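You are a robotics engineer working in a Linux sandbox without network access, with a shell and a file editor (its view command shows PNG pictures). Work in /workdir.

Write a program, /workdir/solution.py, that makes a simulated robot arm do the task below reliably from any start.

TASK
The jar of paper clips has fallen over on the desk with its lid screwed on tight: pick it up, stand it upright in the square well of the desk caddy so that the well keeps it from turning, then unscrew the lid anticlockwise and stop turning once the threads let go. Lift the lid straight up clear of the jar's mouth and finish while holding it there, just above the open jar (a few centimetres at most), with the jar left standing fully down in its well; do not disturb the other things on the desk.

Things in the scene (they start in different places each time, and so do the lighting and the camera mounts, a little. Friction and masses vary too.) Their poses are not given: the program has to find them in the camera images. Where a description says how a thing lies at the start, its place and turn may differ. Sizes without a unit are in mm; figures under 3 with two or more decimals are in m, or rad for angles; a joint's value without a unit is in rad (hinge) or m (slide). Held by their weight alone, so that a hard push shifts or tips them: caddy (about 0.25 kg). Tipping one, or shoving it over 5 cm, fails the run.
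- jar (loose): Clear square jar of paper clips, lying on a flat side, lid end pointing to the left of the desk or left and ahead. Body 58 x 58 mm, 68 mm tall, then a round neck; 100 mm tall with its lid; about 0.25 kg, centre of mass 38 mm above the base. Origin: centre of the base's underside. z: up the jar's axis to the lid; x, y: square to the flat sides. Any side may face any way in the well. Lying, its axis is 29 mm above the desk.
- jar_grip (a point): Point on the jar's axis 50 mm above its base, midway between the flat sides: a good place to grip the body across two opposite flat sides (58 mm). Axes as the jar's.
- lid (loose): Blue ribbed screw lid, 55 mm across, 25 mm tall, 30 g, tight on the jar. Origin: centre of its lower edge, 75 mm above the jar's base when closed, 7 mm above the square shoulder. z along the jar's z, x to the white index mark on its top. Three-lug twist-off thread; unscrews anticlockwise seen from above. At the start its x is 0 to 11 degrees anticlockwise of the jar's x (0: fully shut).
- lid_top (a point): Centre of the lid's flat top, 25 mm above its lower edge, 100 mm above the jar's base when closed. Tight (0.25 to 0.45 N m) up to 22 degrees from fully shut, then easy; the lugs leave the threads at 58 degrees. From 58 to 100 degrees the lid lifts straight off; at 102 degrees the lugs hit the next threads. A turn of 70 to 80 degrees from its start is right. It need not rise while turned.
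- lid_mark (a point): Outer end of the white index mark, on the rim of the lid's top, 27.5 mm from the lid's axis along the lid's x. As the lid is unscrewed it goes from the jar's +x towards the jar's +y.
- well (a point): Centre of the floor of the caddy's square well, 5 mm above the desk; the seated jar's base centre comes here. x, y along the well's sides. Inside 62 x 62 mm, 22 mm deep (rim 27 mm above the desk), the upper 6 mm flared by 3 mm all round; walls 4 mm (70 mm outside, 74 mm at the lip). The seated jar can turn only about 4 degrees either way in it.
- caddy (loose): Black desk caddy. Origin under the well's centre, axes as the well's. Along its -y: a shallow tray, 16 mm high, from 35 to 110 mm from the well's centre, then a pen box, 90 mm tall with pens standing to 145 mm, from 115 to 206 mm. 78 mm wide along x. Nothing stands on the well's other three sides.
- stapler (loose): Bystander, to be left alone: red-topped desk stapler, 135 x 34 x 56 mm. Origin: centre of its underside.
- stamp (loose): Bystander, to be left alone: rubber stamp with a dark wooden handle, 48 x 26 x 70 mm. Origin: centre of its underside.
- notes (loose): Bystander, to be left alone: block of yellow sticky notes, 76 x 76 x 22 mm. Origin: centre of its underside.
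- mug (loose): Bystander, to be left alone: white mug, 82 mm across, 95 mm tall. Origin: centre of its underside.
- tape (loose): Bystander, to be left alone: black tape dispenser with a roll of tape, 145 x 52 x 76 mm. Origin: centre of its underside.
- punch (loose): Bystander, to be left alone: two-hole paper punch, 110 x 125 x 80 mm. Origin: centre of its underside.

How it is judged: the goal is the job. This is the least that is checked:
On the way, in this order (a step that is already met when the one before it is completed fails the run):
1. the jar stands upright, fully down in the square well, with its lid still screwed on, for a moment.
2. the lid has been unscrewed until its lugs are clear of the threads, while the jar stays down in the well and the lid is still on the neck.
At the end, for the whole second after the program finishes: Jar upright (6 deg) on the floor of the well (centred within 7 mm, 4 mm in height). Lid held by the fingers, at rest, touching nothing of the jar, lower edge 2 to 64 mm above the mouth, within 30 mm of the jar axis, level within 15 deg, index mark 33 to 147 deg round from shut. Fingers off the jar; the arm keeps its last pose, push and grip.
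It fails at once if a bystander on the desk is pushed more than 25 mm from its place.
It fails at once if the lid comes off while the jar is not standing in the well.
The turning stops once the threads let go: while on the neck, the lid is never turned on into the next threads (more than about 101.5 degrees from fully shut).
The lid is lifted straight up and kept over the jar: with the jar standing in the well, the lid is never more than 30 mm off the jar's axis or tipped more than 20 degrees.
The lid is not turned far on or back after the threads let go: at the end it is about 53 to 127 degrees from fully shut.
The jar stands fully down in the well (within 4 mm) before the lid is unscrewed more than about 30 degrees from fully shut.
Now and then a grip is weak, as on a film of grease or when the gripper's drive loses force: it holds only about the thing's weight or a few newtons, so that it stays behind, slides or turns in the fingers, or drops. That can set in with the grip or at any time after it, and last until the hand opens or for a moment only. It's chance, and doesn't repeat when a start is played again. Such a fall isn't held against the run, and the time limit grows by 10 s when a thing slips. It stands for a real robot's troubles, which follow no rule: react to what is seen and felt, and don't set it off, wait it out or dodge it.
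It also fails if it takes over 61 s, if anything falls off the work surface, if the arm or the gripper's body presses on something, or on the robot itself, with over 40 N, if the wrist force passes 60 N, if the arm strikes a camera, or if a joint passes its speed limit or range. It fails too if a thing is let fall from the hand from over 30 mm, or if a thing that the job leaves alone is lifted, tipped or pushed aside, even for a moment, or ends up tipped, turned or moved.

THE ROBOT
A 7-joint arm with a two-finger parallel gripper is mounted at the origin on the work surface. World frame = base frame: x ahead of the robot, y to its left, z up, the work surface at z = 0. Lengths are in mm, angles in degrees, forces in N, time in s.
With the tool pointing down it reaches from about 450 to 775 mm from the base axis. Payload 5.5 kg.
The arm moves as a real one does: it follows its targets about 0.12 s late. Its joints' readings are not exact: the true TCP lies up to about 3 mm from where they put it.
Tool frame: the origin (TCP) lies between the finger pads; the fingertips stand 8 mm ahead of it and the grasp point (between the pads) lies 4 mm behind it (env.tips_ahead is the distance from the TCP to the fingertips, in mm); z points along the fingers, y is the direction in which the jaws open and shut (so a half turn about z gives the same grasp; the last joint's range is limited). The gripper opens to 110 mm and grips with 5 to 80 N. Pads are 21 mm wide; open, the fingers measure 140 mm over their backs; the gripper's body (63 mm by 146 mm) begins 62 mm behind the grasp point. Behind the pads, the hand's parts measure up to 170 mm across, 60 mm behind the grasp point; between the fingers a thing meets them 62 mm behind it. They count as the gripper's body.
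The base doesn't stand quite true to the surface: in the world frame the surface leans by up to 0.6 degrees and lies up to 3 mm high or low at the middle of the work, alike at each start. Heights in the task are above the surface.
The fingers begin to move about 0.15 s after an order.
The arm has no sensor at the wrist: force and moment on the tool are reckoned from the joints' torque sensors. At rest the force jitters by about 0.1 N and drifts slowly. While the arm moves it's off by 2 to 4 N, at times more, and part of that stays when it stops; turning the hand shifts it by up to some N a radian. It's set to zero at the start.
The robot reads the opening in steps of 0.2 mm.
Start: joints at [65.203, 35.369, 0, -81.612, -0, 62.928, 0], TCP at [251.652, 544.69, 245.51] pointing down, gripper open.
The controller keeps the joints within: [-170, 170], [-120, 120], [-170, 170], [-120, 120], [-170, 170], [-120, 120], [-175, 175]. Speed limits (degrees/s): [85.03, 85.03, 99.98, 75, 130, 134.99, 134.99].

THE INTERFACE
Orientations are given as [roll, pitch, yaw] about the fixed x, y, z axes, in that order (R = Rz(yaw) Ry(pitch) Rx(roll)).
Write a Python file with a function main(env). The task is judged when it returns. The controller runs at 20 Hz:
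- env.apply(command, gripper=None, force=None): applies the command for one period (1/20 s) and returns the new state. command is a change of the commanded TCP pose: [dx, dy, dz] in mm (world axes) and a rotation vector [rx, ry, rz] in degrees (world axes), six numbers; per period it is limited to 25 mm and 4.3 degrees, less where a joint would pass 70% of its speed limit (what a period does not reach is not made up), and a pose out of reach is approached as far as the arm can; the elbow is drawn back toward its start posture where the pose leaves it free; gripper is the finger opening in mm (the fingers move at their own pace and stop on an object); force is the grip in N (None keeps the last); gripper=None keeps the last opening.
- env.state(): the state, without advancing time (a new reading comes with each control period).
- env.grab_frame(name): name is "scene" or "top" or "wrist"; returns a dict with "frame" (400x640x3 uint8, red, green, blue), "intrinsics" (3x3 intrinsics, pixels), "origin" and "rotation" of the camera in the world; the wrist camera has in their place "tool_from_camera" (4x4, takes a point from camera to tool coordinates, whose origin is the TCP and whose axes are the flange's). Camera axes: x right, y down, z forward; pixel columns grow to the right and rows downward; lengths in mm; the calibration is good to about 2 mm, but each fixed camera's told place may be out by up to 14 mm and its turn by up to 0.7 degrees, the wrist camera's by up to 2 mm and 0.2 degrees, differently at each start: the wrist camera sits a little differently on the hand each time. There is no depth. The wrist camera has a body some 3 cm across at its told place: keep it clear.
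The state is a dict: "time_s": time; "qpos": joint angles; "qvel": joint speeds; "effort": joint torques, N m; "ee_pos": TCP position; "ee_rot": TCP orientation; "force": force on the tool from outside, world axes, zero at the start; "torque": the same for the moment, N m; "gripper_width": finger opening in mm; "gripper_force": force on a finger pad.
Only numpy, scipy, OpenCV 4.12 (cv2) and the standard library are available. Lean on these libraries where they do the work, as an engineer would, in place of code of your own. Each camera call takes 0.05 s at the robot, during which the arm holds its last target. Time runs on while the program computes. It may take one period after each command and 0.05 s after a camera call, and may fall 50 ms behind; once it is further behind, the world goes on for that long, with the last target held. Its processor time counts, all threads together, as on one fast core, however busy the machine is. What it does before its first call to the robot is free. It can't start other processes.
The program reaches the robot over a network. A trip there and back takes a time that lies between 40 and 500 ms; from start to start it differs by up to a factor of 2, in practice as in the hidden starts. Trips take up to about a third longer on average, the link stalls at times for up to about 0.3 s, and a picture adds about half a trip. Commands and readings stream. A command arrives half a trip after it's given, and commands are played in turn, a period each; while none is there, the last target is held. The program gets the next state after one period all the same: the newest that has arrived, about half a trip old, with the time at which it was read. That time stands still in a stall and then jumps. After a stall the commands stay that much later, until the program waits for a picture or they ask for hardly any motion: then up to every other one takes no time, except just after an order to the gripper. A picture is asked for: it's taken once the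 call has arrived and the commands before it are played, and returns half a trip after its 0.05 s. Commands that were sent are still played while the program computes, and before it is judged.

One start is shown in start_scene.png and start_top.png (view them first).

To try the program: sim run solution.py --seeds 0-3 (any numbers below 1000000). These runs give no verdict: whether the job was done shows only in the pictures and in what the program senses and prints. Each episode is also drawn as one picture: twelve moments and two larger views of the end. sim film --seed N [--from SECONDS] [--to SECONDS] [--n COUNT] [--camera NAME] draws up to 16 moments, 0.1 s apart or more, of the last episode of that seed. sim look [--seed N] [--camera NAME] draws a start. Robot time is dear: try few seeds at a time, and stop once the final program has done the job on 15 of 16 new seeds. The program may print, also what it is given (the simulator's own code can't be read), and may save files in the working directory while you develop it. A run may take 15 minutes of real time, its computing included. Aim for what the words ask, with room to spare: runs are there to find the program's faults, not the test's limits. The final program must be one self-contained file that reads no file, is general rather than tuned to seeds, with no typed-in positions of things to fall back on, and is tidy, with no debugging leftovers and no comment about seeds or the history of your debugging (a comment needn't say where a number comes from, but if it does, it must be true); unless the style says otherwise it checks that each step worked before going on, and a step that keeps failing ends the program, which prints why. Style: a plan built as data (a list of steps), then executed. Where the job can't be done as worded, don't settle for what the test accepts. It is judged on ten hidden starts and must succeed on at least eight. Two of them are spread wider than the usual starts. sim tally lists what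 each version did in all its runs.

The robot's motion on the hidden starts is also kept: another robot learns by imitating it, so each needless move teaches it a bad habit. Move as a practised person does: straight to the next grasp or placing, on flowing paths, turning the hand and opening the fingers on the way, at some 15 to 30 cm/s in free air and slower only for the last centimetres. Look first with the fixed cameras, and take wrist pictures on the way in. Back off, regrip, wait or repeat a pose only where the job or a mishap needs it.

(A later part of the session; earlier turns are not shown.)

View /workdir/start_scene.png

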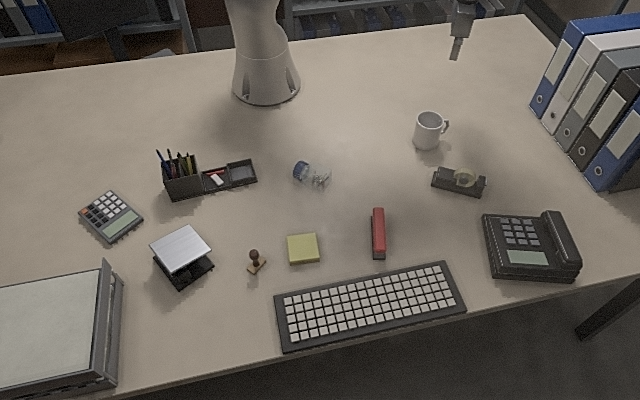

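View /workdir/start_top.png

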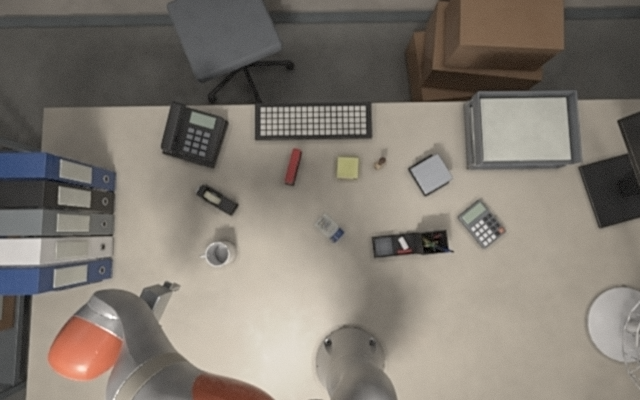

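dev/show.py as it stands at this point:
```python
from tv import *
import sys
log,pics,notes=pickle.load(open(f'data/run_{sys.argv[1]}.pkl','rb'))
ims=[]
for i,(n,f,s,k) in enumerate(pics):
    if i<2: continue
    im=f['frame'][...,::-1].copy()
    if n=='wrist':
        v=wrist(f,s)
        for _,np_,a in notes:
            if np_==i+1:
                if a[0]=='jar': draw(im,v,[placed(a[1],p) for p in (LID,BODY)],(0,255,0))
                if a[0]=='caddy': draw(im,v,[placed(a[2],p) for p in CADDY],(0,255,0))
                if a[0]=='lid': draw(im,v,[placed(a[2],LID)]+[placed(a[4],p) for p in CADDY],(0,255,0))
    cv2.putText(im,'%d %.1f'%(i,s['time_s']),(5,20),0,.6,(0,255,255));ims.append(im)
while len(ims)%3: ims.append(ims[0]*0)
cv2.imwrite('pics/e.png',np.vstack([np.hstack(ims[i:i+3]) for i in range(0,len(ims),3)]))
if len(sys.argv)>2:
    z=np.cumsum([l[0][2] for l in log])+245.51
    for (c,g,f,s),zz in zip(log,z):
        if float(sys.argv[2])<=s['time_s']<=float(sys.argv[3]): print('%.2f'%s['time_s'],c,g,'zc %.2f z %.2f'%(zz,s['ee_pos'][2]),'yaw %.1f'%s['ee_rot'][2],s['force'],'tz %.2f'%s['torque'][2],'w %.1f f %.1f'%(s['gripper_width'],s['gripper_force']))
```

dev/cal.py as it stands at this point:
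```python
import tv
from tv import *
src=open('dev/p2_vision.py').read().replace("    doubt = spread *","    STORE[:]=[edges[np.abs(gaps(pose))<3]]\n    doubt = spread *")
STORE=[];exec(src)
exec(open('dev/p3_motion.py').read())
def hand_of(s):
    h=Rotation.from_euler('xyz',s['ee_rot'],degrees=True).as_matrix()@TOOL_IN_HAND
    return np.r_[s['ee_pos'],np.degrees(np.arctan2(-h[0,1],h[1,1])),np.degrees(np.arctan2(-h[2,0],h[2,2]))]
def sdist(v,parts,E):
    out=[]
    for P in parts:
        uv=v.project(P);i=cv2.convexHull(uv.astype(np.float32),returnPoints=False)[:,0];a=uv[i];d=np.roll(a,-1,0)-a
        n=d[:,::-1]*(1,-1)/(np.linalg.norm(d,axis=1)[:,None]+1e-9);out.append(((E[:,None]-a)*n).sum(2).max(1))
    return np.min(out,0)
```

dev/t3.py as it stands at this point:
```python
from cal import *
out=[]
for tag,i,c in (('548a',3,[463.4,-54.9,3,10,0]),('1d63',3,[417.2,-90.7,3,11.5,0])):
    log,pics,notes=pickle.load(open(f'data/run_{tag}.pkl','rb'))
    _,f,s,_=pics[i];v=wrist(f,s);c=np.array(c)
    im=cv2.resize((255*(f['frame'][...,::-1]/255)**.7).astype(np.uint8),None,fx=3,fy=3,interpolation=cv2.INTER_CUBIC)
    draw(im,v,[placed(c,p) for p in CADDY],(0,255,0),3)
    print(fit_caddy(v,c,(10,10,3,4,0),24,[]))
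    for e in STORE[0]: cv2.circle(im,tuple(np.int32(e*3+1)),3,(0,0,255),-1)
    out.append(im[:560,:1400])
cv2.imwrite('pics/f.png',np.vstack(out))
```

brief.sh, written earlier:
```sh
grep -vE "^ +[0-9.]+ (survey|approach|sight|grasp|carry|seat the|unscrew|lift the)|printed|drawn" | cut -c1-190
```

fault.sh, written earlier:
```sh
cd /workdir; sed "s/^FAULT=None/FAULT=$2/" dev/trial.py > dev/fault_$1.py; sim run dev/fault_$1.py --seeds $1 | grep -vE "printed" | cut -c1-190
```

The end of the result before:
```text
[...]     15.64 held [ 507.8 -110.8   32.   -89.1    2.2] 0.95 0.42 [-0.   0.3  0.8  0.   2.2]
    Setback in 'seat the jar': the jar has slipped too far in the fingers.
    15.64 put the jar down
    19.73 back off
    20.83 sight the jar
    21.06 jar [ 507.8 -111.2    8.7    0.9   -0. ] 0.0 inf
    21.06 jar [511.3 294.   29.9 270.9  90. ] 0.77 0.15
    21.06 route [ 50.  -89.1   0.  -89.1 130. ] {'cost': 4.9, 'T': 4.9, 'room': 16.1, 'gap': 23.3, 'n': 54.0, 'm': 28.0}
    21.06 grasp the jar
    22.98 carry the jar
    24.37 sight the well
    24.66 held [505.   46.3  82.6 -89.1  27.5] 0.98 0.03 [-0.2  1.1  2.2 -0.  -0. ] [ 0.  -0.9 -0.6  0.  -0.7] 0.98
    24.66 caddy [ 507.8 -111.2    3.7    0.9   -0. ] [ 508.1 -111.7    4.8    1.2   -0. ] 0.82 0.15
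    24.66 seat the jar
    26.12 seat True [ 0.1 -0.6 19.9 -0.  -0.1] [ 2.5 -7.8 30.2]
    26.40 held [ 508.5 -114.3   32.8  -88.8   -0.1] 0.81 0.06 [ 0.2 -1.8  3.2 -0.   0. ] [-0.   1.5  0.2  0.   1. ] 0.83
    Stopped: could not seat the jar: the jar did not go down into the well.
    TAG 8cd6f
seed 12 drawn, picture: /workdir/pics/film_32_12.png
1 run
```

```bash
cd /workdir; python3 dev/show.py 7336f 15.0 16.0; cat > dev/t3.py <<'E'
from cal import *
out=[]
for tag,k in (('8cd6f',0),('8cd6f',3),('7336f',0),('7336f',1)):
    log,pics,notes=pickle.load(open(f'data/run_{tag}.pkl','rb'))
    n,a=[(n,a) for _,n,a in notes if a[0]=='caddy'][k]
    _,f,s,_=pics[n-1];v=wrist(f,s);c=a[2]
    im=cv2.resize((255*(f['frame'][...,::-1]/255)**.7).astype(np.uint8),None,fx=4,fy=4,interpolation=cv2.INTER_CUBIC)
    draw(im,v,[placed(c,p) for p in CADDY],(0,255,0),4)
    print(fit_caddy(v,c,(10,10,3,4,0),0,[]))
    for e in STORE[0]: cv2.circle(im,tuple(np.int32(e*4+2)),3,(0,0,255),-1)
    out.append(im[:720,900:1800])
cv2.imwrite('pics/f.png',np.vstack([np.hstack(out[:2]),np.hstack(out[2:])]))
E
python3 dev/t3.py
```

View /workdir/pics/f.png

```text
15.03 [-0.  -0.4 -2.9  0.   0.   0. ] None zc 83.78 z 95.79 yaw 84.3 [ 4.2 -2.5 -4.8] tz -0.35 w 58.1 f 20.0
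15.08 [-0.  -0.1 -2.6  0.   0.   0. ] None zc 81.23 z 92.13 yaw 84.3 [ 4.2 -2.3 -2.6] tz -0.35 w 58.1 f 20.0
15.13 [-0.  -0.  -2.3  0.   0.   0. ] None zc 78.91 z 88.70 yaw 84.3 [ 3.6 -2.2 -3.5] tz -0.35 w 58.1 f 20.0
15.18 [ 0.   0.  -2.1  0.   0.   0. ] None zc 76.81 z 86.09 yaw 84.3 [ 3.2 -2.3 -2.8] tz -0.35 w 58.1 f 20.0
15.23 [ 0.  0. -2.  0.  0.  0.] None zc 74.81 z 82.87 yaw 84.3 [ 2.7 -1.7 -2.4] tz -0.29 w 58.1 f 20.0
15.28 [ 0.  0. -2.  0.  0.  0.] None zc 72.81 z 80.79 yaw 84.3 [ 2.9 -1.5 -2. ] tz -0.29 w 58.1 f 20.0
15.32 [ 0.  0. -2.  0.  0.  0.] None zc 70.81 z 78.87 yaw 84.3 [ 3.2 -1.5 -2.4] tz -0.31 w 58.1 f 20.0
15.38 [ 0.  0. -2.  0.  0.  0.] None zc 68.85 z 76.02 yaw 84.2 [ 2.7 -2.2 -2.7] tz -0.38 w 58.1 f 20.0
15.43 [ 0.   0.  -1.9  0.   0.   0. ] None zc 66.99 z 73.97 yaw 84.2 [ 3.  -2.1 -3.6] tz -0.39 w 58.1 f 20.0
15.47 [ 0.   0.  -1.7  0.   0.   0. ] None zc 65.27 z 72.31 yaw 84.2 [ 3.6 -3.4  1.1] tz -0.37 w 58.1 f 19.9
15.53 [ 0.   0.  -1.5  0.   0.   0. ] None zc 63.74 z 70.80 yaw 84.2 [ 2.4 -6.1 12.5] tz -0.41 w 57.8 f 20.0
15.58 [ 0.   0.  -1.3  0.   0.   0. ] None zc 62.40 z 68.79 yaw 84.2 [ 2.7 -6.3 12. ] tz -0.45 w 57.8 f 20.0
15.63 [ 0.   0.  -1.1  0.   0.   0. ] None zc 61.27 z 66.99 yaw 84.2 [ 3.3 -5.4 10.1] tz -0.38 w 57.8 f 20.0
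15.68 [ 0.   0.  -0.9  0.   0.   0. ] None zc 60.34 z 65.32 yaw 84.2 [ 3.  -4.5  8.9] tz -0.27 w 57.8 f 20.0
15.73 [ 0.   0.  -0.8  0.   0.   0. ] None zc 59.56 z 63.83 yaw 84.2 [ 3.  -5.   9.3] tz -0.35 w 57.8 f 20.0
15.78 [ 0.   0.  -0.7  0.   0.   0. ] None zc 58.89 z 62.75 yaw 84.2 [ 3.5 -5.2  8.5] tz -0.42 w 57.8 f 20.0
15.83 [ 0.   0.  -0.6  0.   0.   0. ] None zc 58.27 z 61.48 yaw 84.2 [ 3.9 -5.4  7.7] tz -0.46 w 57.8 f 20.0
15.88 [-0.  -0.3  3.3 -0.1  0.  -0. ] None zc 61.57 z 60.57 yaw 84.2 [ 3.  -5.9  7.5] tz -0.50 w 57.8 f 20.0
15.93 [0. 0. 0. 0. 0. 0.] None zc 61.57 z 59.91 yaw 84.2 [ 3.2 -5.9 12.2] tz -0.42 w 57.8 f 20.0
Fit(pose=array([ 508. , -113.5,    3.9,    1. ,   -0. ]), support=np.float64(0.7090909090909091), doubt=np.float64(0.19685184783142096))
Fit(pose=array([ 508.1, -111.7,    4.8,    1.2,   -0. ]), support=np.float64(0.8613138686131386), doubt=np.float64(0.1495942816171527))
Fit(pose=array([454.7,  33.7,   1.9,  -5.8,  -0. ]), support=np.float64(0.9824561403508771), doubt=np.float64(0.14693502325905347))
Fit(pose=array([456.4,  45.4,   2.4,  -5.9,  -0. ]), support=np.float64(0.9793103448275862), doubt=np.float64(0.09676273464008746))
```

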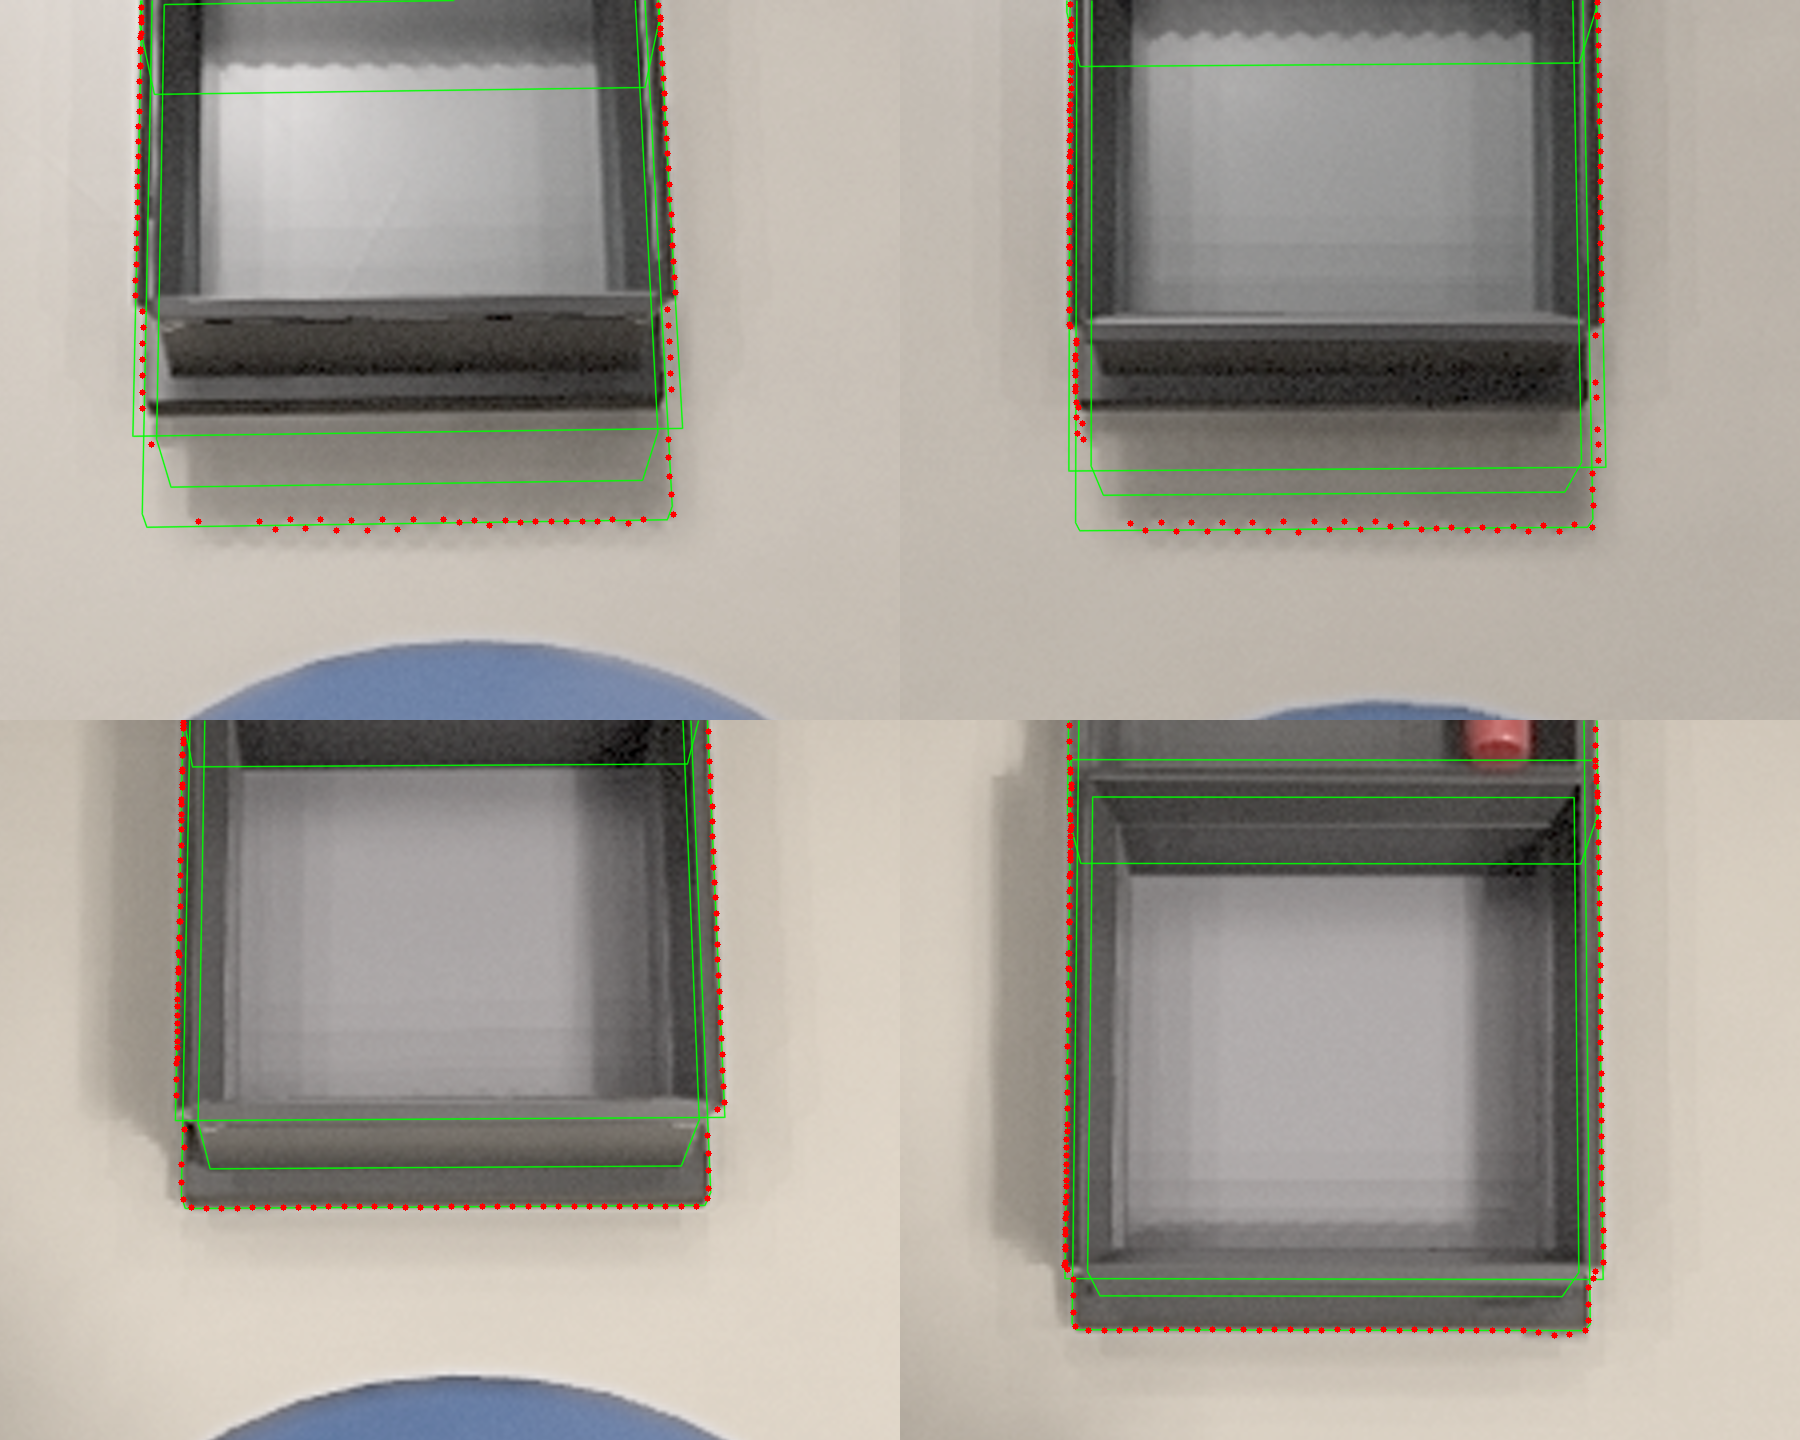

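```bash
cd /workdir; cat > dev/t3.py <<'E'
from cal import *
out=[]
def prof(v,c,P0,dirn,along):
    t=np.arange(-8,8.01,.25);pts=np.array(P0)+t[:,None,None]*np.array(dirn)+np.linspace(-18,18,19)[None,:,None]*np.array(along)
    p=np.nanmean(sample(v.light,v.project(placed(c,pts)),np.nan),1);g=np.abs(np.gradient(p));
    return t[np.nanargmax(g)] if np.isfinite(g).any() else np.nan
import warnings;warnings.simplefilter('ignore')
for tag in '403c 548a 1d63 5354 815d 2a81 56b2 2b19 741d 7336f 6440f'.split():
    log,pics,notes=pickle.load(open(f'data/run_{tag}.pkl','rb'))
    n,a=[(n,a) for _,n,a in notes if a[0]=='caddy'][0]
    _,f,s,_=pics[n-1];v=wrist(f,s);c=a[2]
    n2,L=[(n,a) for _,n,a in notes if a[0]=='lid'][0];v2=wrist(*pics[n2-1][1:3])
    n3,L3=[(n,a) for _,n,a in notes if a[0]=='lid'][-1];v3=wrist(*pics[n3-1][1:3])
    b=fit_outline(v3,[([BODY],v3.light+3*v3.tint,.08)],np.r_[L3[2][:2],L3[4][2]+5,L3[4][3],0],(3,3,0,4,0),(6,4,2),[placed(L3[2],LID)]+[placed(L3[1],x) for x in fingers(55)])
    print(tag,'far floor %.2f near lip %.2f  left %.2f right %.2f'%(prof(v,c,(0,-31,5),(0,1,0),(1,0,0)),prof(v,c,(0,34,27),(0,1,0),(1,0,0)),prof(v,c,(31,0,5),(1,0,0),(0,1,0)),prof(v,c,(-31,0,5),(1,0,0),(0,1,0))),'| body-caddy',(b.pose-L3[4])[:3]@frame(c),'yaw %.1f'%(b.pose[3]-L3[4][3]),'lid-body',(L3[2]-b.pose)[:3]@frame(c),'caddy moved',(L3[4]-c)[:3]@frame(c))
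    im=cv2.resize((255*(pics[n3-1][1]['frame'][...,::-1]/255)**.7).astype(np.uint8),None,fx=3,fy=3,interpolation=cv2.INTER_CUBIC)
    out.append(im[380:830,660:1260])
cv2.imwrite('pics/f.png',np.vstack([np.hstack(out[i:i+3]) for i in (0,3,6)]))
E
python3 dev/t3.py
```

View /workdir/pics/f.png

```text
403c far floor 0.50 near lip 3.75  left 1.75 right -8.00 | body-caddy [-0.8  2.3  5. ] yaw 0.3 lid-body [-0.8  0.6 41.3] caddy moved [ 0.7 -0.6 -0.7]
548a far floor -0.25 near lip 3.25  left -1.75 right -0.50 | body-caddy [ 0.9 -0.5  5. ] yaw -0.2 lid-body [-0.4  0.2 41.6] caddy moved [2.4 0.8 1.1]
1d63 far floor -3.50 near lip 3.25  left 1.75 right -0.75 | body-caddy [0.4 2.2 5. ] yaw -0.5 lid-body [ 0.   0.8 41.1] caddy moved [ 1.4 -2.2  2.6]
5354 far floor -0.25 near lip 0.50  left 2.25 right -8.00 | body-caddy [-1.   2.3  5. ] yaw -0.2 lid-body [ 0.2 -0.  43.4] caddy moved [-0.1 -0.3  0. ]
815d far floor 0.00 near lip 0.25  left 3.00 right -2.75 | body-caddy [-0.4  1.3  5. ] yaw -0.4 lid-body [ 0.8 -0.1 41.3] caddy moved [-1.   1.8 -0. ]
2a81 far floor 0.00 near lip 3.50  left 2.50 right -7.00 | body-caddy [-1.2  0.8  5. ] yaw 1.9 lid-body [-1.7 -1.1 40.7] caddy moved [ 1.9  1.2 -0. ]
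56b2 far floor -0.25 near lip -1.25  left 2.50 right -2.50 | body-caddy [-0.6  1.2  5. ] yaw -0.6 lid-body [-0.1 -1.3 41.9] caddy moved [0.3 0.5 0. ]
2b19 far floor 0.00 near lip 1.00  left 3.00 right -7.00 | body-caddy [-0.3  2.2  5. ] yaw -0.7 lid-body [-0.5  0.1 41.6] caddy moved [0.4 0.4 0. ]
741d far floor 0.25 near lip 4.25  left 2.25 right -3.50 | body-caddy [-2.   1.8  5. ] yaw -0.4 lid-body [-1.4  0.2 40.1] caddy moved [ 1.6 -0.1 -0. ]
7336f far floor 0.00 near lip 0.00  left 2.25 right -8.00 | body-caddy [-0.4  2.   5. ] yaw -0.3 lid-body [ 1.7 -0.4 42. ] caddy moved [-1.2 13.5  0.5]
6440f far floor 0.00 near lip 3.50  left 2.00 right -8.00 | body-caddy [-1.5  0.9  5. ] yaw 0.9 lid-body [ 1.1  0.9 43.2] caddy moved [ 0.1 -2.1 -0. ]
```

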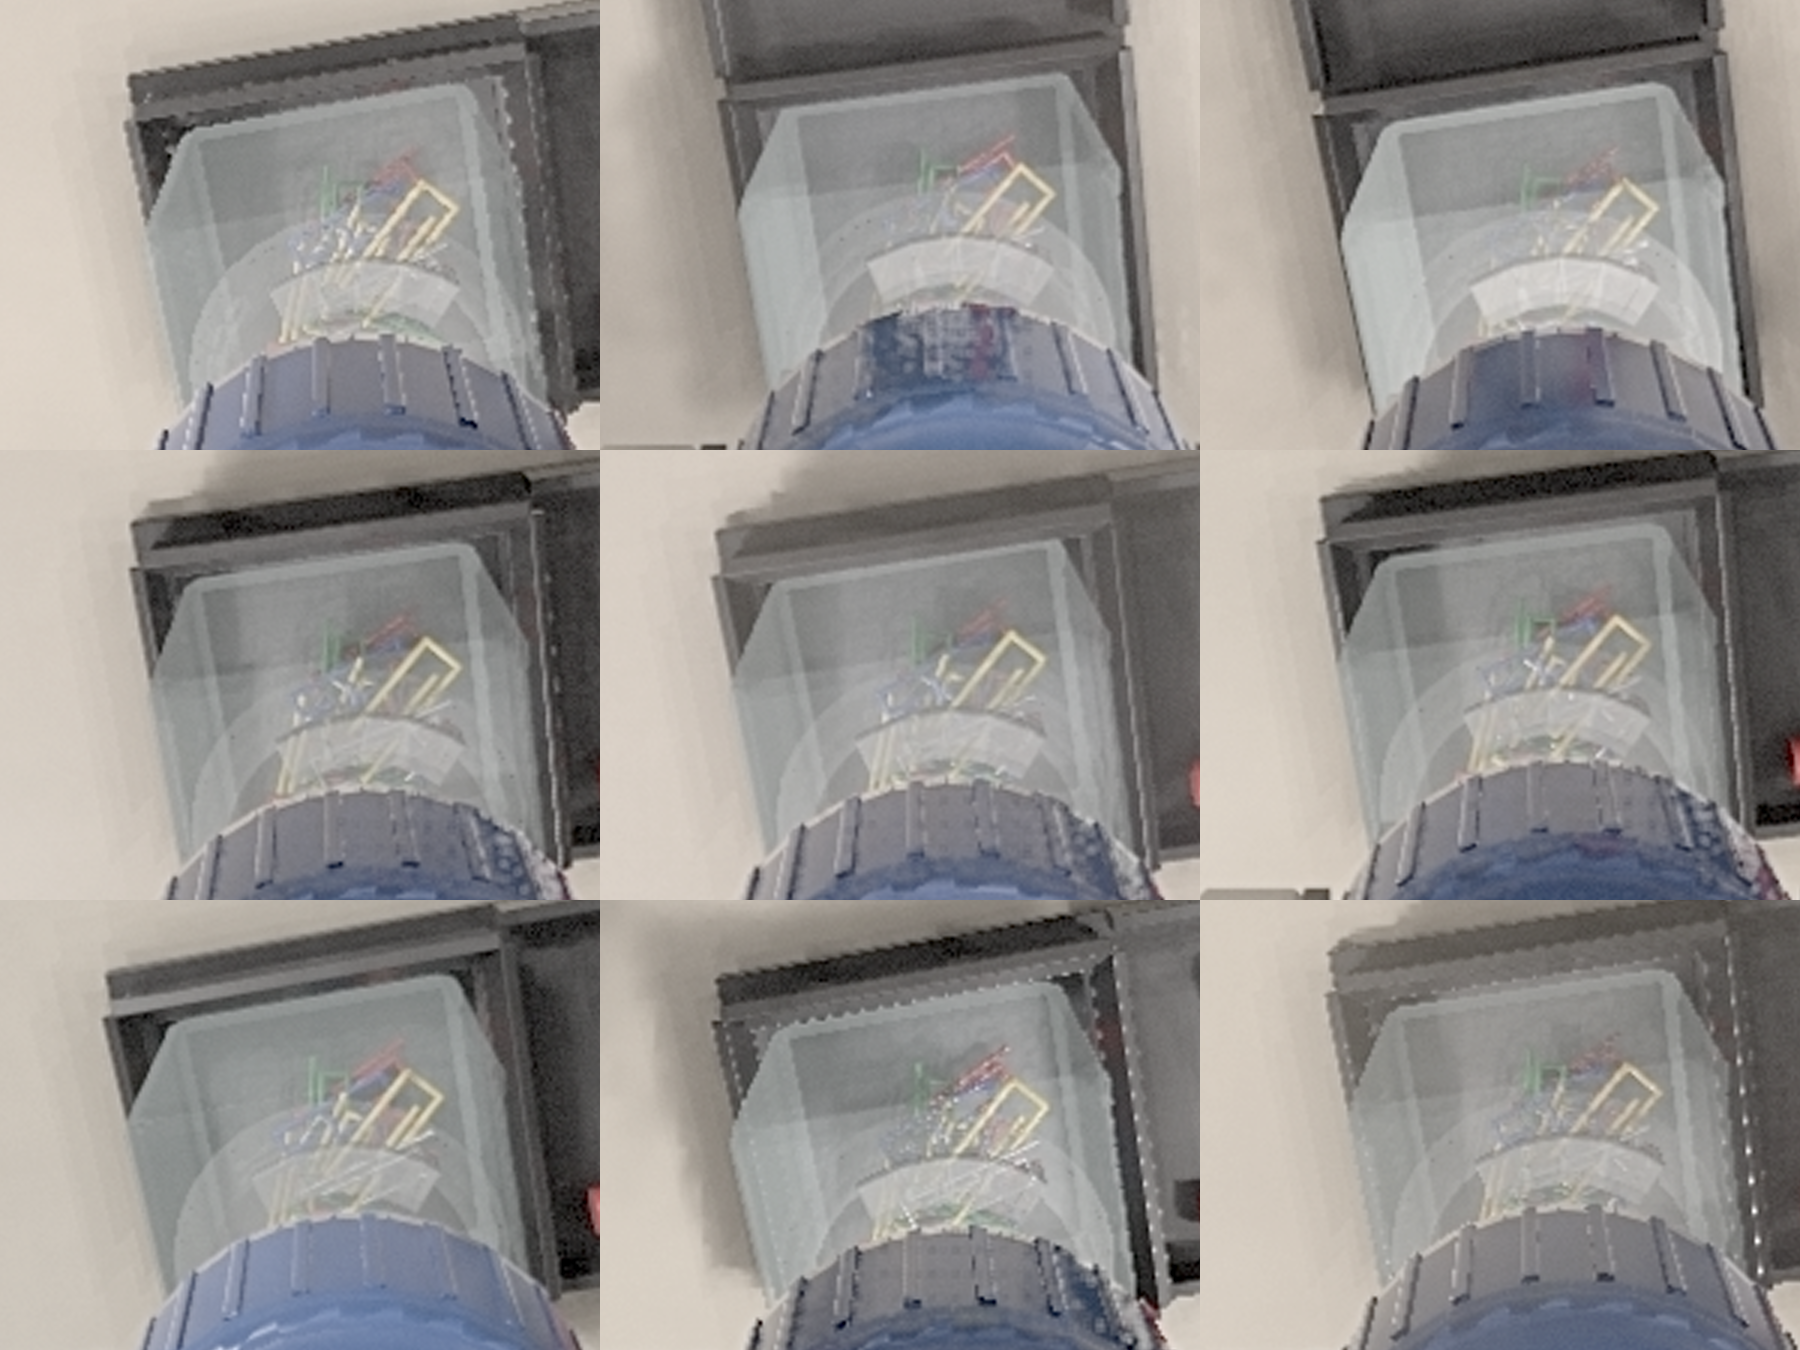

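```bash
cd /workdir; cat dev/p1_head.py dev/p2_vision.py
```

```bash
cd /workdir; cat dev/p3_motion.py
```

```bash
cd /workdir; cat dev/p4_job.py; cat dev/wrap.py dev/cal.py dev/fault.sh dev/brief.sh
```

```text
"""Stand the fallen jar in the caddy's well, unscrew its lid and hold the lid above it.

Lengths are in mm and angles in degrees. The jaws' axis stays level throughout, so the
hand, the jar and the caddy all have poses of the form (x, y, z, yaw, tilt), whose frame
is Rz(yaw) Ry(tilt). At tilt 0 the jar is upright and the hand points straight down,
with the wrist camera on its +x side.

The job is the list of steps PLAN. Each step checks its result; after a setback, REMEDIES
gives the steps that take the place of the rest of the plan.
"""
from collections import Counter, namedtuple
from itertools import product

import cv2
import numpy as np
from scipy.ndimage import gaussian_filter1d, uniform_filter1d
from scipy.optimize import differential_evolution, least_squares
from scipy.spatial.transform import Rotation

cv2.setNumThreads(1)


class Setback(Exception):
    """A step did not go as planned. The message says why, and the type picks the remedy."""


class DeskUnclear(Setback):
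    """The fixed cameras don't show what is needed."""


class JarUnseen(Setback):
    """The wrist camera doesn't show the jar."""


class JarElsewhere(Setback):
    """The jar can't be grasped from where the hand is."""


class JarLost(Setback):
    """The jar is neither held nor in the well."""


class JarAskew(Setback):
    """The jar is held, but not so that it can be stood in the well."""


class JarInWell(Setback):
    """The jar has dropped into the well by itself."""


class WellMissed(Setback):
    """The jar is held well, but the well wasn't seen or wasn't entered."""


class LidUnsure(Setback):
    """The lid is on the jar, but not firmly held or not yet free."""


class LidSlipped(Setback):
    """The freed lid did not come up with the hand."""


# ---------------------------------------------------------------- geometry

def frame(pose):
    """Rotation matrix of a pose, or of an array of poses."""
    pose = np.asarray(pose, float)
    turns = Rotation.from_euler("ZY", pose[..., 3:].reshape(-1, 2), degrees=True)
    return turns.as_matrix().reshape(pose.shape[:-1] + (3, 3))


def placed(pose, points):
    """World coordinates of points given in a pose's frame."""
    return np.asarray(points, float) @ frame(pose).T + pose[:3]


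def moved(pose, x=0.0, y=0.0, z=0.0, yaw=0.0, tilt=0.0):
    return np.asarray(pose, float) + (x, y, z, yaw, tilt)


def pose_with(local, world, yaw, tilt):
    """The pose of this yaw and tilt whose point `local` lies at `world`."""
    pose = np.array([0.0, 0.0, 0.0, yaw, tilt])
    pose[:3] = world - frame(pose) @ local
    return pose


def wrap(angle, period=360.0):
    return (angle + period / 2) % period - period / 2


def box(xs, ys, zs):
    return np.array(list(product(xs, ys, zs)), float)


def ring(radius, z, count=40):
    a = np.linspace(0, 2 * np.pi, count, endpoint=False)
    return np.c_[radius * np.cos(a), radius * np.sin(a), np.full(count, z)]


JAR_WIDTH, LID_WIDTH = 58.0, 55.0
LID_BOTTOM, LID_TOP = 75.0, 100.0
LID_MIDDLE = np.array([0.0, 0.0, (LID_BOTTOM + LID_TOP) / 2])
JAR_MIDDLE = np.array([0.0, 0.0, LID_TOP / 2])
WELL_FLOOR, WELL_RIM = 5.0, 27.0
MUG_HEIGHT = 95.0

# Shapes, as the cameras see them, are unions of convex parts, each given by its corners.
LID = np.vstack([ring(27.25, LID_BOTTOM), ring(27.15, LID_TOP - 1.6), ring(24.9, LID_TOP)])
BODY = np.vstack([box((-29, 29), (-26, 26), (1, 67)), box((-26, 26), (-29, 29), (1, 67))])
PEN_BOX = box((-39.2, 39.2), (-206, -115), (0, 90))
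CADDY = [box((-39.2, 39.2), (-206, 39.2), (0, WELL_FLOOR)),
         box((-35, 35), (-35, 35), (WELL_FLOOR, 21)),
         np.vstack([box((-34, 34), (-34, 34), (21,)), box((-37.4, 37.4), (-37.4, 37.4), (WELL_RIM,))]),
         box((-39.3, 39.3), (-112, -35), (0, 16)),
         PEN_BOX]
PENS = box((-50, 50), (-215, -120), (90, 145))


def fingers(opening):
    """The two fingers in the hand's frame."""
    half = opening / 2
    return [box((-13, 13), (side * half, side * (half + 16)), (-8, 66)) for side in (-1, 1)]


# ---------------------------------------------------------------- vision

class View:
    """A picture with its camera's pose, and the measures of colour that the searches use.

    Colours are scaled so that the bare desk is neutral and its brightness about 1.
    """

    def __init__(self, shot, rotation, origin):
        self.intrinsics = np.asarray(shot["intrinsics"], float)
        self.rotation, self.origin = rotation, np.asarray(origin, float)
        rgb = shot["frame"].astype(np.float32)
        self.size = rgb.shape[:2]
        sample = rgb[::8, ::8].reshape(-1, 3)
        brightness = sample.sum(1)
        rgb /= np.median(sample[brightness >= np.median(brightness)], axis=0)
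        red, green, blue = cv2.split(cv2.GaussianBlur(rgb, (0, 0), 0.8))
        self.red = red
        self.light = (red + green + blue) / 3
        self.blue = blue - red
        self.tint = self.blue / (self.light + 0.15)
        self.lid = blue - 1.7 * red  # blue or dark: the lid's glossy side shows little colour
        self.redness = (red - green) / (self.light + 0.15)
        span = int(min(130 * self.intrinsics[0, 0] / self.origin[2], 300) / 8) * 2 + 1
        small = cv2.resize(self.light, None, fx=0.25, fy=0.25, interpolation=cv2.INTER_AREA)
        bare = cv2.morphologyEx(np.clip(small, 0.6, 1.3), cv2.MORPH_CLOSE, np.ones((span, span)))
        self.dark = np.clip((0.72 - self.light / cv2.resize(bare, self.size[::-1])) / 0.2, 0, 1)

    def project(self, points):
        p = (points - self.origin) @ self.rotation @ self.intrinsics.T
        return p[..., :2] / np.maximum(p[..., 2:], 1.0)

    def ground(self, pixel, z):
        """Where a pixel's ray meets the level z."""
        ray = self.rotation @ np.linalg.solve(self.intrinsics, [pixel[0], pixel[1], 1.0])
        return self.origin + ray * (z - self.origin[2]) / ray[2]

    def silhouette(self, parts, grow=0):
        """Mask of the pixels that convex parts cover, widened by `grow` pixels."""
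        mask = np.zeros(self.size, np.uint8)
        for part in parts:
            hull = cv2.convexHull(np.round(self.project(part) * 8).astype(np.int32))
            cv2.fillConvexPoly(mask, hull, 1, shift=3)
            if grow:
                cv2.polylines(mask, [hull], True, 1, 2 * grow, shift=3)
        return mask


def sample(image, pixels, outside=0.0):
    """An image's values at a two-dimensional array of pixel positions."""
    return cv2.remap(image, pixels.astype(np.float32), None, cv2.INTER_LINEAR,
                     borderValue=outside)


def outline(view, part, pose, spacing):
    """Points (in the part's frame), pixels and outward normals along a part's silhouette."""
    pixels = view.project(placed(pose, part))
    start = cv2.convexHull(pixels.astype(np.float32), returnPoints=False)[:, 0]
    end = np.roll(start, -1)
    sides = pixels[end] - pixels[start]
    lengths = np.linalg.norm(sides, axis=1) + 1e-9
    reached = np.cumsum(lengths)
    along = np.arange(spacing / 2, min(reached[-1], 4000), spacing)
    side = np.searchsorted(reached, along)
    left = ((reached[side] - along) / lengths[side])[:, None]
    points = left * part[start[side]] + (1 - left) * part[end[side]]
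    normals = sides[side, ::-1] * (1, -1) / lengths[side, None]
    return points, view.project(placed(pose, points)), normals


# support: the share of the visible outline that lies on an edge; doubt: in x or y, in mm.
Fit = namedtuple("Fit", "pose support doubt")


def best_overlay(image, pixels, normals, span):
    """Shift an outline by up to `span` pixels, and scale it a little, onto the most edges."""
    shifts = np.array(list(product(np.arange(-span, span + 1, 2.0), repeat=2)))[:, None]
    middle = pixels.mean(0)
    trials = np.concatenate([middle + scale * (pixels - middle) + shifts for scale in (0.97, 1.0, 1.03)])
    probes, reach = trials[:, ::2], 2.5 * normals[::2]
    fall = sample(image, probes - reach, np.nan) - sample(image, probes + reach, np.nan)
    return trials[np.nan_to_num(fall).clip(0, 0.45).sum(1).argmax()]


def find_edges(image, pixels, normals, reach, least):
    """The steepest fall along each normal, and whether it is steep enough to count."""
    offsets = np.arange(-reach - 1, reach + 1.1, 0.5)
    profile = sample(image, pixels[:, None] + offsets[:, None] * normals[:, None], np.nan)
    fall = np.nan_to_num(gaussian_filter1d(profile, 1.5, axis=1, order=1)) * -8
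    peak = 1 + np.argmax(fall[:, 1:-1], axis=1)
    before, top, after = (fall[np.arange(len(peak)), peak + k] for k in (-1, 0, 1))
    shift = offsets[peak] + 0.25 * (after - before) / (2 * top - before - after + 1e-6)
    return pixels + shift[:, None] * normals, (top > least) & (top >= before) & (top >= after)


def fit_outline(view, shapes, guess, spread, reaches, hidden=(), span=0):
    """Refine a pose until silhouettes lie on edges of the picture.

    shapes lists (parts, image, least fall of the image on leaving them). spread is the
    guess's uncertainty, reaches are the search distances in pixels of successive rounds,
    and span is how far off the outline may be before the first.
    """
    pose, spread = np.array(guess, float), np.array(spread, float) + 0.01
    blocked = view.silhouette(hidden, grow=4)
    spacing = np.clip(view.intrinsics[0, 0] * 2.5 / np.linalg.norm(guess[:3] - view.origin), 1.5, 5)
    for reach in reaches:
        found, visible, mask = [], 0, blocked.copy()
        for parts, image, least in shapes:
            points, pixels, normals = map(np.vstack, zip(*(outline(view, part, pose, spacing) for part in parts)))
            mask |= view.silhouette([placed(pose, part) for part in parts])
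            clear = sample(mask, (pixels + 2.5 * normals)[None], outside=1)[0] == 0
            if not clear.any():
                continue
            points, pixels, normals = points[clear], pixels[clear], normals[clear]
            if span:
                pixels = best_overlay(image, pixels, normals, span)
            edges, good = find_edges(image, pixels, normals, reach, least)
            found.append(np.c_[points, edges, normals][good])
            visible += len(points)
        if sum(map(len, found)) < 12:
            return Fit(pose, 0.0, np.inf)
        points, edges, normals = np.split(np.vstack(found), [3, 5], axis=1)
        scale = 3.0 if span else max(0.7, reach / 4)

        def gaps(trial):
            return ((view.project(placed(trial, points)) - edges) * normals).sum(1)

        def misfit(change):
            gap = gaps(guess + change * spread) / scale
            return np.r_[np.sign(gap) * np.sqrt(np.log1p(gap ** 2)), change]

        result = least_squares(misfit, (pose - guess) / spread, max_nfev=10)
        pose, span = guess + spread * result.x, 0
    doubt = spread * np.sqrt(np.diag(np.linalg.pinv(result.jac.T @ result.jac)))
    return Fit(pose, np.sum(np.abs(gaps(pose)) < 0.5 * spacing) / visible, doubt[:2].max())


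def fit_jar(view, guess, spread, reaches, hidden=()):
    return fit_outline(view, [([LID], view.blue, 0.06), ([BODY], view.tint, 0.012)], guess, spread, reaches, hidden)


def fit_lid(view, guess, spread, span=0):
    return fit_outline(view, [([LID], view.lid, 0.1)], guess, spread, (4, 3, 2), span=span)


def fit_caddy(view, guess, spread, span, hidden):
    hidden = [*hidden, placed(guess, PENS)]
    return fit_outline(view, [(CADDY, -view.light, 0.15)], guess, spread, (6, 4, 2), hidden, span)


def search_lid(view, guess, reach):
    """Fit a lid that may be anywhere within `reach` of a guess, by its overlap with what is blue."""
    blue = view.tint > 0.22
    blue &= view.silhouette([placed(guess, LID_MIDDLE) + box(*[(-r - 35, r + 35) for r in reach[:3]])]) > 0
    blue = np.uint8(blue[2::4, 2::4])
    blue_area, middle = cv2.countNonZero(blue), placed(guess, LID_MIDDLE)

    def trial(change):
        return pose_with(LID_MIDDLE, middle + change[:3], *(guess[3:] + change[3:]))

    def mismatch(change):
        hull = cv2.convexHull(np.int32(2 * view.project(placed(trial(change), LID[::2])) - 4))
        lid = cv2.fillConvexPoly(np.zeros_like(blue), hull, 1, shift=3)
        return 1 - cv2.countNonZero(lid & blue) / (cv2.countNonZero(lid | blue) + 1)

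    if blue_area < 50:
        return Fit(guess, 0.0, np.inf)
    best = differential_evolution(mismatch, [(-r, r) for r in reach], popsize=8, maxiter=40, polish=False, seed=0)
    return fit_lid(view, trial(best.x), (30, 30, 30, min(reach[3], 15), min(reach[4], 15)), span=8)


class Grid:
    """Square cells on a level plane, with rows along x and columns along y."""

    def __init__(self, corner, shape, cell=4.0):
        self.corner, self.shape, self.cell = np.asarray(corner, float), shape, cell

    def point(self, cell, z):
        return np.r_[self.corner + self.cell * np.asarray(cell), z]

    def warp(self, view, image, z):
        """An image laid out on the grid as if everything in it were at level z."""
        spots = np.moveaxis(np.indices(self.shape), 0, -1) * self.cell + self.corner
        return sample(image, view.project(np.dstack([spots, np.full(self.shape, z)])))

    def cover(self, parts, view=None, z=0.0):
        """The cells at level z that convex parts hide from a camera, or else stand over."""
        mask = np.zeros(self.shape, np.uint8)
        for part in parts:
            if view is not None:
                rays = part - view.origin
                part = view.origin + rays * (z - view.origin[2]) / rays[:, 2:]
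            cells = (part[:, 1::-1] - self.corner[::-1]) / self.cell
            cv2.fillConvexPoly(mask, cv2.convexHull(np.round(cells * 8).astype(np.int32)), 1, shift=3)
        return mask

    def slide(self, image, template, cells):
        """Best correlation of a template moved by up to `cells`, and that move in mm."""
        scores = cv2.matchTemplate(image, template[cells:-cells, cells:-cells], cv2.TM_CCOEFF_NORMED)
        _, score, _, (col, row) = cv2.minMaxLoc(scores)
        return score, (np.array([row, col]) - cells) * self.cell


DESK = Grid((200, -720), (180, 360))


def peaks(image, least, span):
    """Cells of an image's local maxima above `least`, the highest first."""
    cells = np.argwhere((image == cv2.dilate(image, np.ones((span, span)))) & (image > least))
    return sorted(map(tuple, cells), key=lambda cell: -image[cell])


def blue_spots(view, level):
    """The middles of the bluest lid-sized patches within the arm's reach."""
    tint = DESK.warp(view, np.clip(view.tint, 0, 0.45), level)
    patch = cv2.GaussianBlur(tint, (0, 0), 3) - cv2.GaussianBlur(tint, (0, 0), 10)
    spots = [DESK.point(cell, level) for cell in peaks(patch, 0.05, 15)]
    return [spot for spot in spots if np.hypot(*spot[:2]) < 800][:3]


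def find_jar(view, desk, standing=False):
    """The resting pose whose blue lid and faintly tinted body best match the picture."""
    level = desk + JAR_WIDTH / 2
    rests = [(yaw, 90, level) for yaw in range(0, 360, 10)]
    if standing:
        rests += [(yaw, 0, desk + LID_MIDDLE[2]) for yaw in range(0, 90, 15)]
    best, best_score = None, 0.78
    for spot in blue_spots(view, level):
        grid = Grid(spot[:2] - 128, (65, 65))
        tint = grid.warp(view, view.tint, level)
        seen = np.tanh(np.maximum(tint - np.median(tint), 0) / 0.2)
        blueness = min(1.0, seen[29:36, 29:36].mean() / 0.7)
        blur = 2 * np.linalg.norm(spot - view.origin) / view.intrinsics[0, 0] / grid.cell
        for yaw, tilt, height in rests:
            pose = pose_with(LID_MIDDLE, view.ground(view.project(spot), height), yaw, tilt)
            lid, body = (grid.cover([placed(pose, part)], view, level) for part in (LID, BODY))
            expected = cv2.GaussianBlur(np.maximum(0.35 * lid, 0.05 * body).astype(np.float32), (0, 0), blur)
            score, shift = grid.slide(seen, np.tanh(expected / 0.2), 3)
            score *= blueness
            if score > best_score:
                best, best_score = moved(pose, *shift), score
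    return best


def match_caddy(view, guess, leeway):
    """Slide the caddy's silhouette onto what is dark; returns the match and the pose."""
    grid = Grid(placed(guess, (0, -85, 0))[:2] - 240, (121, 121))
    shape = grid.cover([placed(guess, part) for part in CADDY], view, 15.0).astype(np.float32)
    score, shift = grid.slide(grid.warp(view, view.dark, 15.0), shape, int(leeway / grid.cell))
    return score, moved(guess, *shift)


def find_caddy(top, scene):
    """Find the caddy as a dark bar from above; its tall pen box tells the ends apart."""
    dark = DESK.warp(top, top.dark, 20.0)
    u, v = (np.indices((81, 81)) - 40) * DESK.cell
    yaws, scores = np.arange(0, 180, 6), []
    for c, s in zip(np.cos(np.radians(yaws)), np.sin(np.radians(yaws))):
        margin = np.maximum(np.abs(c * u + s * v) - 39, np.abs(c * v - s * u) - 130)
        inside, border = margin < 0, (margin > 4) & (margin < 24)
        kernel = inside / inside.sum() - border / border.sum()
        scores.append(cv2.filter2D(dark, -1, kernel.astype(np.float32)))
    bar, bar_yaw = np.max(scores, axis=0), yaws[np.argmax(scores, axis=0)]
    matches = []
    for cell, turn in product(peaks(bar, 0.4, 41)[:3], (0, 180)):
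        guess = pose_with((0, -90, 0), DESK.point(cell, 0.0), wrap(bar_yaw[cell] + turn), 0)
        above, guess = match_caddy(top, guess, 40)
        matches.append((above + match_caddy(scene, guess, 48)[0], guess))
    score, guess = max(matches, key=lambda match: match[0], default=(0, None))
    if score < 1.1:
        raise DeskUnclear("the caddy is not to be seen")
    return fit_outline(top, [(CADDY, top.dark, 0.12)], guess, (5, 5, 0, 4, 0), (4, 3), [placed(guess, PENS)]).pose


def find_mug(top, known):
    """Likely places of the mug's rim: a ring brighter than its inside, and in parts than its outside."""
    light = DESK.warp(top, np.log(np.maximum(top.light, 0.4)), MUG_HEIGHT)
    u, v = (np.indices((27, 27)) - 13) * DESK.cell
    radius, sector = np.hypot(u, v), np.floor(np.arctan2(v, u) * 4 / np.pi) % 8

    def arc_means(r):
        arcs = [np.float32((np.abs(radius - r) < 3) & (sector == k)) for k in range(8)]
        return np.array([cv2.filter2D(light, -1, arc / arc.sum()) for arc in arcs])

    inside, rim, outside = map(arc_means, (30, 39, 47))
    ridge = np.sort(rim - np.maximum(inside, outside), axis=0)[-3:].mean(0)
    score = np.sort(rim - inside, axis=0)[:3].mean(0) + np.minimum(ridge, 0.1)
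    score[cv2.blur(light, (15, 15)) < np.log(0.5)] = 0
    score[cv2.dilate(DESK.cover(known, top, MUG_HEIGHT), np.ones((9, 9))) > 0] = 0
    return [ring(43, MUG_HEIGHT) + DESK.point(cell, 0.0) for cell in peaks(score, max(0.1, 0.85 * score.max()), 21)[:2]]


def mark_angle(view, lid):
    """World direction of the white mark on an upright lid."""
    angles = np.arange(0, 360, 1.0)
    spokes = np.stack([np.cos(np.radians(angles)), np.sin(np.radians(angles)), 0 * angles], -1)
    points = placed(lid, (0, 0, LID_TOP)) + spokes[:, None] * np.arange(11, 23.0)[:, None]
    red = np.ma.masked_invalid(sample(view.red, view.project(points), np.nan)).mean(1)
    red = red.filled(np.ma.median(red))
    ridge = gaussian_filter1d(red, 5, mode="wrap") - gaussian_filter1d(red, 20, mode="wrap")
    if ridge.max() < 0.08:
        raise LidUnsure("the lid's mark is not to be seen")
    return angles[ridge.argmax()]


def height_picture(top, known):
    """For each pixel, how tall the thing it shows may be; `known` parts are left out."""
    coded = np.clip(top.tint * 500 + 128, 0, 255).astype(np.uint8)
    tint = top.tint - (cv2.medianBlur(coded, 71) - 128.0) / 500
    edges = cv2.Canny(np.clip(top.light * 180, 0, 255).astype(np.uint8), 40, 80)
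    near_edge = cv2.dilate(edges, np.ones((5, 5))) > 0
    things = (((np.abs(tint) > 0.03) & near_edge) | (top.dark > 0.7)).astype(np.uint8)
    things[top.silhouette(known, grow=4) > 0] = 0
    contours = cv2.findContours(things, cv2.RETR_EXTERNAL, cv2.CHAIN_APPROX_SIMPLE)[0]
    things = cv2.morphologyEx(cv2.drawContours(things, contours, -1, 1, -1), cv2.MORPH_OPEN, np.ones((3, 3)))
    heights = things * np.float32(80)
    for colour, height in ((tint < -0.1) & (top.redness < 0.03), 25), (top.redness > 0.25, 58):
        core = cv2.morphologyEx(colour.astype(np.uint8), cv2.MORPH_OPEN, np.ones((7, 7)))
        heights[cv2.dilate(core, np.ones((9, 9))) & things > 0] = height
    return heights


class Obstacles:
    """Distances to what stands on the desk, kept for a few heights."""
    LEVELS = (25.0, 58.0, 80.0, 97.0, 147.0)

    def __init__(self, top, jar, caddy):
        solids = [placed(caddy, part) for part in CADDY + [PENS]]
        known = solids + [placed(jar, LID), placed(jar, BODY)]
        heights = height_picture(top, known)
        solids += find_mug(top, known)
        footing = DESK.warp(top, heights, 0.0)
        self.distances = []
        for level in self.LEVELS:
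            taken = np.minimum(footing, DESK.warp(top, heights, level)) > level - 5
            taken |= DESK.cover([part for part in solids if part[:, 2].max() > level - 12]) > 0
            self.distances.append(cv2.distanceTransform(np.uint8(~taken), cv2.DIST_L2, 5) * DESK.cell)
        self.shift = np.zeros(2)

    def clearance(self, points):
        cells = np.round((points[..., :2] - self.shift - DESK.corner) / DESK.cell).astype(int)
        row, col = (np.clip(cells[..., k], 0, DESK.shape[k] - 1) for k in (0, 1))
        gaps = [np.hypot(distance[row, col], np.maximum(points[..., 2] - level, 0))
                for level, distance in zip(self.LEVELS, self.distances)]
        return np.min(gaps, axis=0)
```

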